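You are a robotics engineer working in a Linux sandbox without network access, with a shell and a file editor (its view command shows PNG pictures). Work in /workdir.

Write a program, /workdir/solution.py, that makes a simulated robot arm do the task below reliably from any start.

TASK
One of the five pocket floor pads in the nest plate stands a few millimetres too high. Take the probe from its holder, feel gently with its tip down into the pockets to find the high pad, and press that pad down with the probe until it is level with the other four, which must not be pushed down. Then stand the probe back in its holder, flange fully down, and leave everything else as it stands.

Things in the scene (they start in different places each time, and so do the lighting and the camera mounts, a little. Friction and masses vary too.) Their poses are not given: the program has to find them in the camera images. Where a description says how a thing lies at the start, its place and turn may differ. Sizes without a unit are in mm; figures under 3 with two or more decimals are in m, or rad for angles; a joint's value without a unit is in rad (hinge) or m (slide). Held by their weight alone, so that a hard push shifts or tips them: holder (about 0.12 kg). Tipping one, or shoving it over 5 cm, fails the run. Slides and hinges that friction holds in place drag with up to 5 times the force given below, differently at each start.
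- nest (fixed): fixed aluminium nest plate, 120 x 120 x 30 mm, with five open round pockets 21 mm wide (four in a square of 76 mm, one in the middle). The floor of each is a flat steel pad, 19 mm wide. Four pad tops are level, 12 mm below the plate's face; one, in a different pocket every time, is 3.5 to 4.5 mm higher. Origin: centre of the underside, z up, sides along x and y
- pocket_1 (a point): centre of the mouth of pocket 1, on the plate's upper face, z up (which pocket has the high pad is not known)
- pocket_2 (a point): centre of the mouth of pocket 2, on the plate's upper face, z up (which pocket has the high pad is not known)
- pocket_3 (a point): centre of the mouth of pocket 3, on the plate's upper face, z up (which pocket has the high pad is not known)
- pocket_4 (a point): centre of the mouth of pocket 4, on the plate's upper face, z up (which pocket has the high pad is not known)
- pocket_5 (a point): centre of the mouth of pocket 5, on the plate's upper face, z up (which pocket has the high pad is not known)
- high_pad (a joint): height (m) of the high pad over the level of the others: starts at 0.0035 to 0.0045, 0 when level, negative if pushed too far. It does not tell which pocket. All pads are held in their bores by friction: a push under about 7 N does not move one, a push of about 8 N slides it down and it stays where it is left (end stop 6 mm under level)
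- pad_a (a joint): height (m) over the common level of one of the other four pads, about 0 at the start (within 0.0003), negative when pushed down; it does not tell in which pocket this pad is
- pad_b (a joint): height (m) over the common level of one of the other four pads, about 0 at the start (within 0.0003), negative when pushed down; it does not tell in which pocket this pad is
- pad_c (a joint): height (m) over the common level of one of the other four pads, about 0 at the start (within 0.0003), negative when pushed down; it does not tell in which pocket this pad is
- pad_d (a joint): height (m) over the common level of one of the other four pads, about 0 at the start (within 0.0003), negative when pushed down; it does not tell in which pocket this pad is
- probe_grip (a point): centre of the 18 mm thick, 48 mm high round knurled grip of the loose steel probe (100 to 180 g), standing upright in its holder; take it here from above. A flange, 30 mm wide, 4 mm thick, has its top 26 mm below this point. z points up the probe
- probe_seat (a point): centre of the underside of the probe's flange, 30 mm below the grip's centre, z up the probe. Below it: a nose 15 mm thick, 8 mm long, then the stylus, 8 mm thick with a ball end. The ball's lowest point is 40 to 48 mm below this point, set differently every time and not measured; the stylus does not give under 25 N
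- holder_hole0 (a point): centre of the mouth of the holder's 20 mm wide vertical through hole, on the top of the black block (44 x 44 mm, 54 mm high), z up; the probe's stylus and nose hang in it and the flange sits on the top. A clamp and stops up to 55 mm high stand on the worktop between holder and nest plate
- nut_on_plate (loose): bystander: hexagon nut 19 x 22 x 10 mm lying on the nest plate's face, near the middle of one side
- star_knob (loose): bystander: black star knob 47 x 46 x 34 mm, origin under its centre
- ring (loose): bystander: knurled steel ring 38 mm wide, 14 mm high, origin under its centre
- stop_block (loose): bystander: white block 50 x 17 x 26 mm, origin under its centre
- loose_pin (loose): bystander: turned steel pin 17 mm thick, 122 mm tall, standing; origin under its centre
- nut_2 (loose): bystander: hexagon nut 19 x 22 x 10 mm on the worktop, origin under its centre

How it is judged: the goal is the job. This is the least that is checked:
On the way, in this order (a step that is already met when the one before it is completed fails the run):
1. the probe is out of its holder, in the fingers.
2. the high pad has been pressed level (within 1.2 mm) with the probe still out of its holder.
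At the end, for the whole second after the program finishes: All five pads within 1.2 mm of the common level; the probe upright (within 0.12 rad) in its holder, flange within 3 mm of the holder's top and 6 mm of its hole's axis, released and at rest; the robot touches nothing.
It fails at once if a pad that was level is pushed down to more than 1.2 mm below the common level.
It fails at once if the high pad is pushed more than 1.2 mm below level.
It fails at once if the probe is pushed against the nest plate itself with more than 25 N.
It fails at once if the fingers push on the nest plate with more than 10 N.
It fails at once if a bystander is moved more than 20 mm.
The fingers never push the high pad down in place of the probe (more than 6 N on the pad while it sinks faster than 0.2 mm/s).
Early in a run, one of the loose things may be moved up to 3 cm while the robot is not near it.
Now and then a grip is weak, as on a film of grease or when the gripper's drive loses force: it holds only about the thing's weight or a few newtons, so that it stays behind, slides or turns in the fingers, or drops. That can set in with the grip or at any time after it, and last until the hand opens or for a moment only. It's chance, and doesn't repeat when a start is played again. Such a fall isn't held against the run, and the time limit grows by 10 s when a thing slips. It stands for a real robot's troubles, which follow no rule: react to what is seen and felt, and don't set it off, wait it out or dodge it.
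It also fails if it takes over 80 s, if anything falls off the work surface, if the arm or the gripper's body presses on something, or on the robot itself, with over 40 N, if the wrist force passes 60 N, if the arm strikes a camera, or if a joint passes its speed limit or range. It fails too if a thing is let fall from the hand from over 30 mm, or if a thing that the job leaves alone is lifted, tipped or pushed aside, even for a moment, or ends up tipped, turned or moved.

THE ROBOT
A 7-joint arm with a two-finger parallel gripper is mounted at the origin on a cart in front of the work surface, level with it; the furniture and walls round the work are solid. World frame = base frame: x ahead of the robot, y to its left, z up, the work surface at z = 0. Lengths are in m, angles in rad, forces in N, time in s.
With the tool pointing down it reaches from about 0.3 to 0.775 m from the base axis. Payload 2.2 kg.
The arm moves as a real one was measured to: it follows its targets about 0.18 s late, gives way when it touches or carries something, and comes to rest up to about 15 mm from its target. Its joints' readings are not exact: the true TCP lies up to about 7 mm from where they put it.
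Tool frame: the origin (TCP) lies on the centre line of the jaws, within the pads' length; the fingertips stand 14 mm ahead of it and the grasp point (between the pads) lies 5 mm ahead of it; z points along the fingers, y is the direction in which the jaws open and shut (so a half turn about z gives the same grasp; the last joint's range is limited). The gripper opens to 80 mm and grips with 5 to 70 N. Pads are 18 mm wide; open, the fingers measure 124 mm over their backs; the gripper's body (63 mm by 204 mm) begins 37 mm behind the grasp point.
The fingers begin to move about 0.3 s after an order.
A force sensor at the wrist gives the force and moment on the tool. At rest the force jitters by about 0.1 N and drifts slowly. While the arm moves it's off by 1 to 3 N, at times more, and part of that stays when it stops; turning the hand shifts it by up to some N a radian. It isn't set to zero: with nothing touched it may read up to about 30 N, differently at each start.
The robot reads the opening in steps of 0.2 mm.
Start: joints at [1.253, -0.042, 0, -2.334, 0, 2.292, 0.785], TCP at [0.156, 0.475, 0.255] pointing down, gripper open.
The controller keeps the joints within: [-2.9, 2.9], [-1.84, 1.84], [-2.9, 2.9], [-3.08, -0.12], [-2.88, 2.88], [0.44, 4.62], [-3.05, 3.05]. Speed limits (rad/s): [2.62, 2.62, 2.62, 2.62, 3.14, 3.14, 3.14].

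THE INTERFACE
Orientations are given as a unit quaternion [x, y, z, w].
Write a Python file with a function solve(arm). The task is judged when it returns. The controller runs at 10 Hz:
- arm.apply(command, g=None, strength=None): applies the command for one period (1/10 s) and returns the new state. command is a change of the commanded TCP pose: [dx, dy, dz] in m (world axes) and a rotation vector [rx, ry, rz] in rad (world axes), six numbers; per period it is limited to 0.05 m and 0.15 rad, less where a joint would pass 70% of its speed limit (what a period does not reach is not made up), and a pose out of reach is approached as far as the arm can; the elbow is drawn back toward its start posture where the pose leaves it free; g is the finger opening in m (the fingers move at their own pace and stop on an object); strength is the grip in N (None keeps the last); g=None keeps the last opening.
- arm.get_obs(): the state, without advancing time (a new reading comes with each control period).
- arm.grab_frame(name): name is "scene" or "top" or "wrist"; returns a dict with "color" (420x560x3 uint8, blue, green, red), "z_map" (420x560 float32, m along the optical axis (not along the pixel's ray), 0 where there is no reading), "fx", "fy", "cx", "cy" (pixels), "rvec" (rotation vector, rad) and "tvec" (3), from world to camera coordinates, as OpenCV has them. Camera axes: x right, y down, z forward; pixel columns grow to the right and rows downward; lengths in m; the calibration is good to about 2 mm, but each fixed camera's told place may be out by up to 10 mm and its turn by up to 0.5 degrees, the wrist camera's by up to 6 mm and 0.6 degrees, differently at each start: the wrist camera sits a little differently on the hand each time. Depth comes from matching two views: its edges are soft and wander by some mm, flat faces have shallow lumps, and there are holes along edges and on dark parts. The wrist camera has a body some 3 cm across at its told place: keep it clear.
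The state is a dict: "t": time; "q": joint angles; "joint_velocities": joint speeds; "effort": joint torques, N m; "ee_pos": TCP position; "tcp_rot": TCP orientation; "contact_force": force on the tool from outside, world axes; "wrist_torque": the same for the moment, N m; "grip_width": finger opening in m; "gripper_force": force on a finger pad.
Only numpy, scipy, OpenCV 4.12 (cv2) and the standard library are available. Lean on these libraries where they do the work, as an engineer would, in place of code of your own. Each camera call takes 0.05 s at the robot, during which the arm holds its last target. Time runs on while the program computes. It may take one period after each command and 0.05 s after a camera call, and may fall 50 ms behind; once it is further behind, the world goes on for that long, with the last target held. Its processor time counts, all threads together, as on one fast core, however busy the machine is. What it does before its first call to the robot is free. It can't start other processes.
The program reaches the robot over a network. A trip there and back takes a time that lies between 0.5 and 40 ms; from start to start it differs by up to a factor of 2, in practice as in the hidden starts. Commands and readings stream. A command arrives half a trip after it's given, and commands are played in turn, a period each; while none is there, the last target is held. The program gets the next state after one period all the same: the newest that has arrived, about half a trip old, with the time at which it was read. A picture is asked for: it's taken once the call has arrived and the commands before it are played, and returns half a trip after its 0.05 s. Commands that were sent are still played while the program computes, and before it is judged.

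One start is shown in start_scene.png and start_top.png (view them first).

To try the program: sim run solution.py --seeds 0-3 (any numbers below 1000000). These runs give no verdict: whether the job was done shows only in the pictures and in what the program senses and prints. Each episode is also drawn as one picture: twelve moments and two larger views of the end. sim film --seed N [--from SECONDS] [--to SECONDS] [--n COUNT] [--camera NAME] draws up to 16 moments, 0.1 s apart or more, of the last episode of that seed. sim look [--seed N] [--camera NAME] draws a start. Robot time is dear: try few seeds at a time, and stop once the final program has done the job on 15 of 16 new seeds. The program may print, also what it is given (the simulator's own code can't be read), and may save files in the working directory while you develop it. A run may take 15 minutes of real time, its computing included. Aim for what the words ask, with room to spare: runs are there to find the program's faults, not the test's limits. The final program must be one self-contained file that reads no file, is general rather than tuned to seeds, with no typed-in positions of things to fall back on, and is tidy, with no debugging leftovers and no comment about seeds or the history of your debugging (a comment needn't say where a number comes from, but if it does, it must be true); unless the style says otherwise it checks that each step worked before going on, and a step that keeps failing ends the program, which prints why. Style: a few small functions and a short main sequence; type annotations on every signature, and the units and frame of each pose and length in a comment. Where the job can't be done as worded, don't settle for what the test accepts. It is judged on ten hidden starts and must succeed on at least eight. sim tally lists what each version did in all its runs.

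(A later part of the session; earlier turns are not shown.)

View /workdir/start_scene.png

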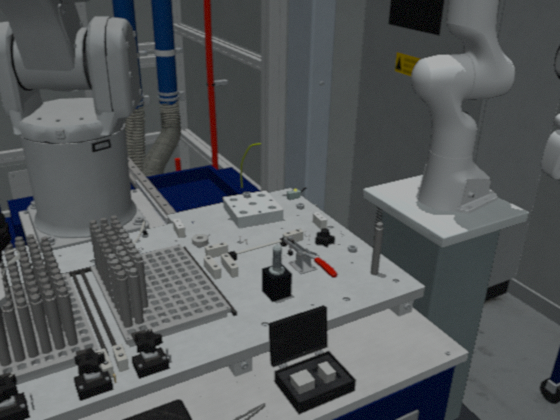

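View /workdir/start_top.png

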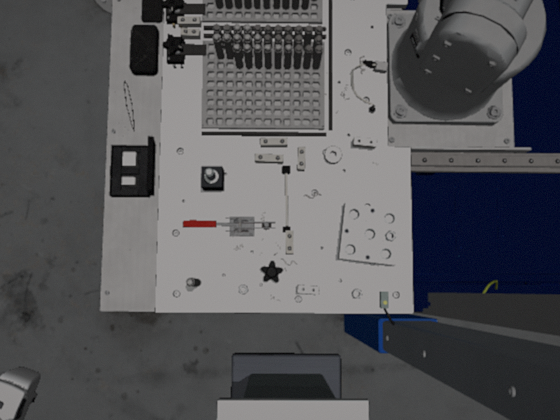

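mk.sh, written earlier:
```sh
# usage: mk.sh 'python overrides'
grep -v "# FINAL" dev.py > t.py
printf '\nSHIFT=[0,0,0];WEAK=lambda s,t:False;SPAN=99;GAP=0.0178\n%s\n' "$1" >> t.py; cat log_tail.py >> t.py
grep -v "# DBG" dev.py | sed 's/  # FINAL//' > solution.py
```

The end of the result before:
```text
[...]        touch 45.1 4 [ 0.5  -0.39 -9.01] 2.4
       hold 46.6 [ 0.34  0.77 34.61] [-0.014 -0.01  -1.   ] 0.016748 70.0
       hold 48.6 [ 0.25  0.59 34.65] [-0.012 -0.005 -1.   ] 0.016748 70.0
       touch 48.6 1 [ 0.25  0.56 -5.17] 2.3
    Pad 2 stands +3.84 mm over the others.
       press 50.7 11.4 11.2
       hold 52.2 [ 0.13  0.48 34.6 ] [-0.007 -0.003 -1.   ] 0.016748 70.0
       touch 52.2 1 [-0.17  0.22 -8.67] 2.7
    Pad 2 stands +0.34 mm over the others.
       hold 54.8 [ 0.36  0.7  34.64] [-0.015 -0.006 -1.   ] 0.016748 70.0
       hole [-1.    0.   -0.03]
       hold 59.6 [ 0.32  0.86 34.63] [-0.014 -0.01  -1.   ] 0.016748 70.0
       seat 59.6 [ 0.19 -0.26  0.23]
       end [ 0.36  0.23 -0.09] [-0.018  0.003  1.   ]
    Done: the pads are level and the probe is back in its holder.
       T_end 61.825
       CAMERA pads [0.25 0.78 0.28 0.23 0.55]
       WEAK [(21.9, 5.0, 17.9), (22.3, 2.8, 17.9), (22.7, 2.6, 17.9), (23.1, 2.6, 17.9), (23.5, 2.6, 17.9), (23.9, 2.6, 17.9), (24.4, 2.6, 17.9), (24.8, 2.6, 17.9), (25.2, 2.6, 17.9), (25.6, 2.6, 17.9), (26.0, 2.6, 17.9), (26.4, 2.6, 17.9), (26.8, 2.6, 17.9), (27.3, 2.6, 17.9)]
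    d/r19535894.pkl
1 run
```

```bash
cd /workdir; F='drawn|printed|stand \[|touch'
bash mk.sh "GAP=.01796;WEAK=lambda s,t:t>16 and s.a.get_obs()['ee_pos'][2]<.106"; sim run t.py --seeds 24 | grep -Ev "$F"
bash mk.sh "GAP=.01796;WEAK=lambda s,t:t>26 and s.a.get_obs()['contact_force'][2]-s.robot.unloaded>6.5"; sim run t.py --seeds 25 | grep -Ev "$F"
```

```text
seed 24: ran (32.18 s, 0.05 s of it while the program computed)
  peaks (forces smoothed over 0.04 s; joint_speed as a share of its limit): {'wrist_N': 3.17, 'joint_speed': 0.26}
       hold 7.2 [ 0.43  0.29 34.84] [-0.024 -0.001 -1.   ] 0.016748 70.0
       hold 10.3 [ 0.38  0.16 34.65] [-0.023  0.001 -1.   ] 0.016748 70.0
       hold 11.1 [ 0.46  0.3  34.79] [-0.027  0.001 -1.   ] 0.016748 70.0
       hold 14.2 [ 0.31  0.26 34.69] [-0.021 -0.    -1.   ] 0.016748 70.0
       hold 15.4 [ 0.49  0.16 34.76] [-0.026  0.003 -1.   ] 0.016748 70.0
       INJECT 16.1667 [ 0.493 -0.088  0.106]
    The probe is slipping; gripping it afresh.
       hold 16.4 [ 0.44  0.21 34.97] [-0.025  0.003 -1.   ] 0.017854 5.0
       hold 17.9 [-0.16 -0.39 34.82] [-0.007  0.023 -1.   ] 0.018012 1.5
       hole [1.   0.01 0.08]
       seat 25.9 [ 0.16 -0.16 -6.77]
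    Stopped: the probe is not to be seen in its holder.
       T_end 27.125
       CAMERA pads [-0.06 -0.04  0.24  4.24 -0.13]
       WEAK [(16.3, 5.0, 17.9), (16.7, 0.6, 18.0), (17.1, 0.5, 18.0), (17.5, 0.9, 18.0), (17.9, 1.5, 18.0), (18.4, 0.3, 18.0), (18.8, 0.0, 18.0), (19.2, 0.0, 18.0), (19.6, 0.0, 18.0), (20.0, 0.0, 18.0), (20.4, 0.0, 18.0), (20.8, 0.0, 18.0), (21.3, 0.0, 18.0), (21.7, 0.0, 18.0)]
    d/r19616643.pkl
1 run
seed 25: ran (49.59 s)
  peaks (forces smoothed over 0.04 s; joint_speed as a share of its limit): {'wrist_N': 6.29, 'joint_speed': 0.3}
       hold 7.2 [ 1.18  0.3  34.61] [-0.031 -0.002 -1.   ] 0.016748 69.9
       hold 10.7 [ 1.22  0.27 34.57] [-0.032 -0.003 -0.999] 0.016748 69.9
       hold 11.5 [ 1.28  0.19 34.55] [-0.033  0.001 -0.999] 0.016748 69.9
       hold 14.4 [ 1.09  0.28 34.51] [-0.026 -0.001 -1.   ] 0.016748 69.9
       hold 15.6 [ 1.16  0.2  34.52] [-0.029 -0.003 -1.   ] 0.016748 69.9
       hold 18.4 [ 1.06  0.14 34.51] [-0.026  0.002 -1.   ] 0.016748 69.9
       hold 19.8 [ 1.17  0.34 34.5 ] [-0.029 -0.003 -1.   ] 0.016748 69.9
       hold 22.6 [ 1.19  0.22 34.59] [-0.029 -0.001 -1.   ] 0.016748 69.9
       hold 24.0 [ 1.28  0.38 34.51] [-0.032 -0.006 -0.999] 0.016748 69.9
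       hold 26.5 [ 0.99  0.19 34.51] [-0.022 -0.001 -1.   ] 0.016748 69.9
       hold 27.9 [ 1.25  0.33 34.52] [-0.033 -0.004 -0.999] 0.016748 69.9
       hold 30.4 [ 1.14  0.24 34.51] [-0.028 -0.002 -1.   ] 0.016748 69.9
       hold 31.6 [ 1.25  0.4  34.49] [-0.031 -0.005 -1.   ] 0.016748 69.9
       hold 33.8 [ 1.1   0.33 34.52] [-0.026 -0.004 -1.   ] 0.016748 69.9
    Pad 1 stands +4.18 mm over the others.
       INJECT 34.525 [ 0.499 -0.137  0.097]
    The probe is slipping; gripping it afresh.
       hold 34.7 [ 0.65  0.29 34.22] [-0.012  0.001 -1.   ] 0.017854 5.0
       hold 34.7 [ 0.83  0.18 33.76] [-0.017  0.004 -1.   ] 0.017854 5.0
       hole [1.   0.5  0.46]
       seat 43.2 [-0.44 -0.16 -6.13]
    Stopped: the probe is not to be seen in its holder.
       T_end 44.3917
       CAMERA pads [ 4.    0.08 -0.14 -0.04  0.13]
       WEAK [(34.6, 5.0, 17.9), (35.1, 0.4, 18.0), (35.5, 0.0, 18.0), (35.9, 0.0, 18.0), (36.3, 0.0, 18.0), (36.7, 0.0, 18.0), (37.1, 0.0, 18.0), (37.5, 0.0, 18.0), (38.1, 0.0, 18.0), (38.5, 0.0, 18.0), (38.9, 0.0, 18.0), (39.3, 0.0, 18.0), (39.7, 0.0, 18.0), (40.1, 0.0, 18.0)]
    d/r19726033.pkl
1 run
```

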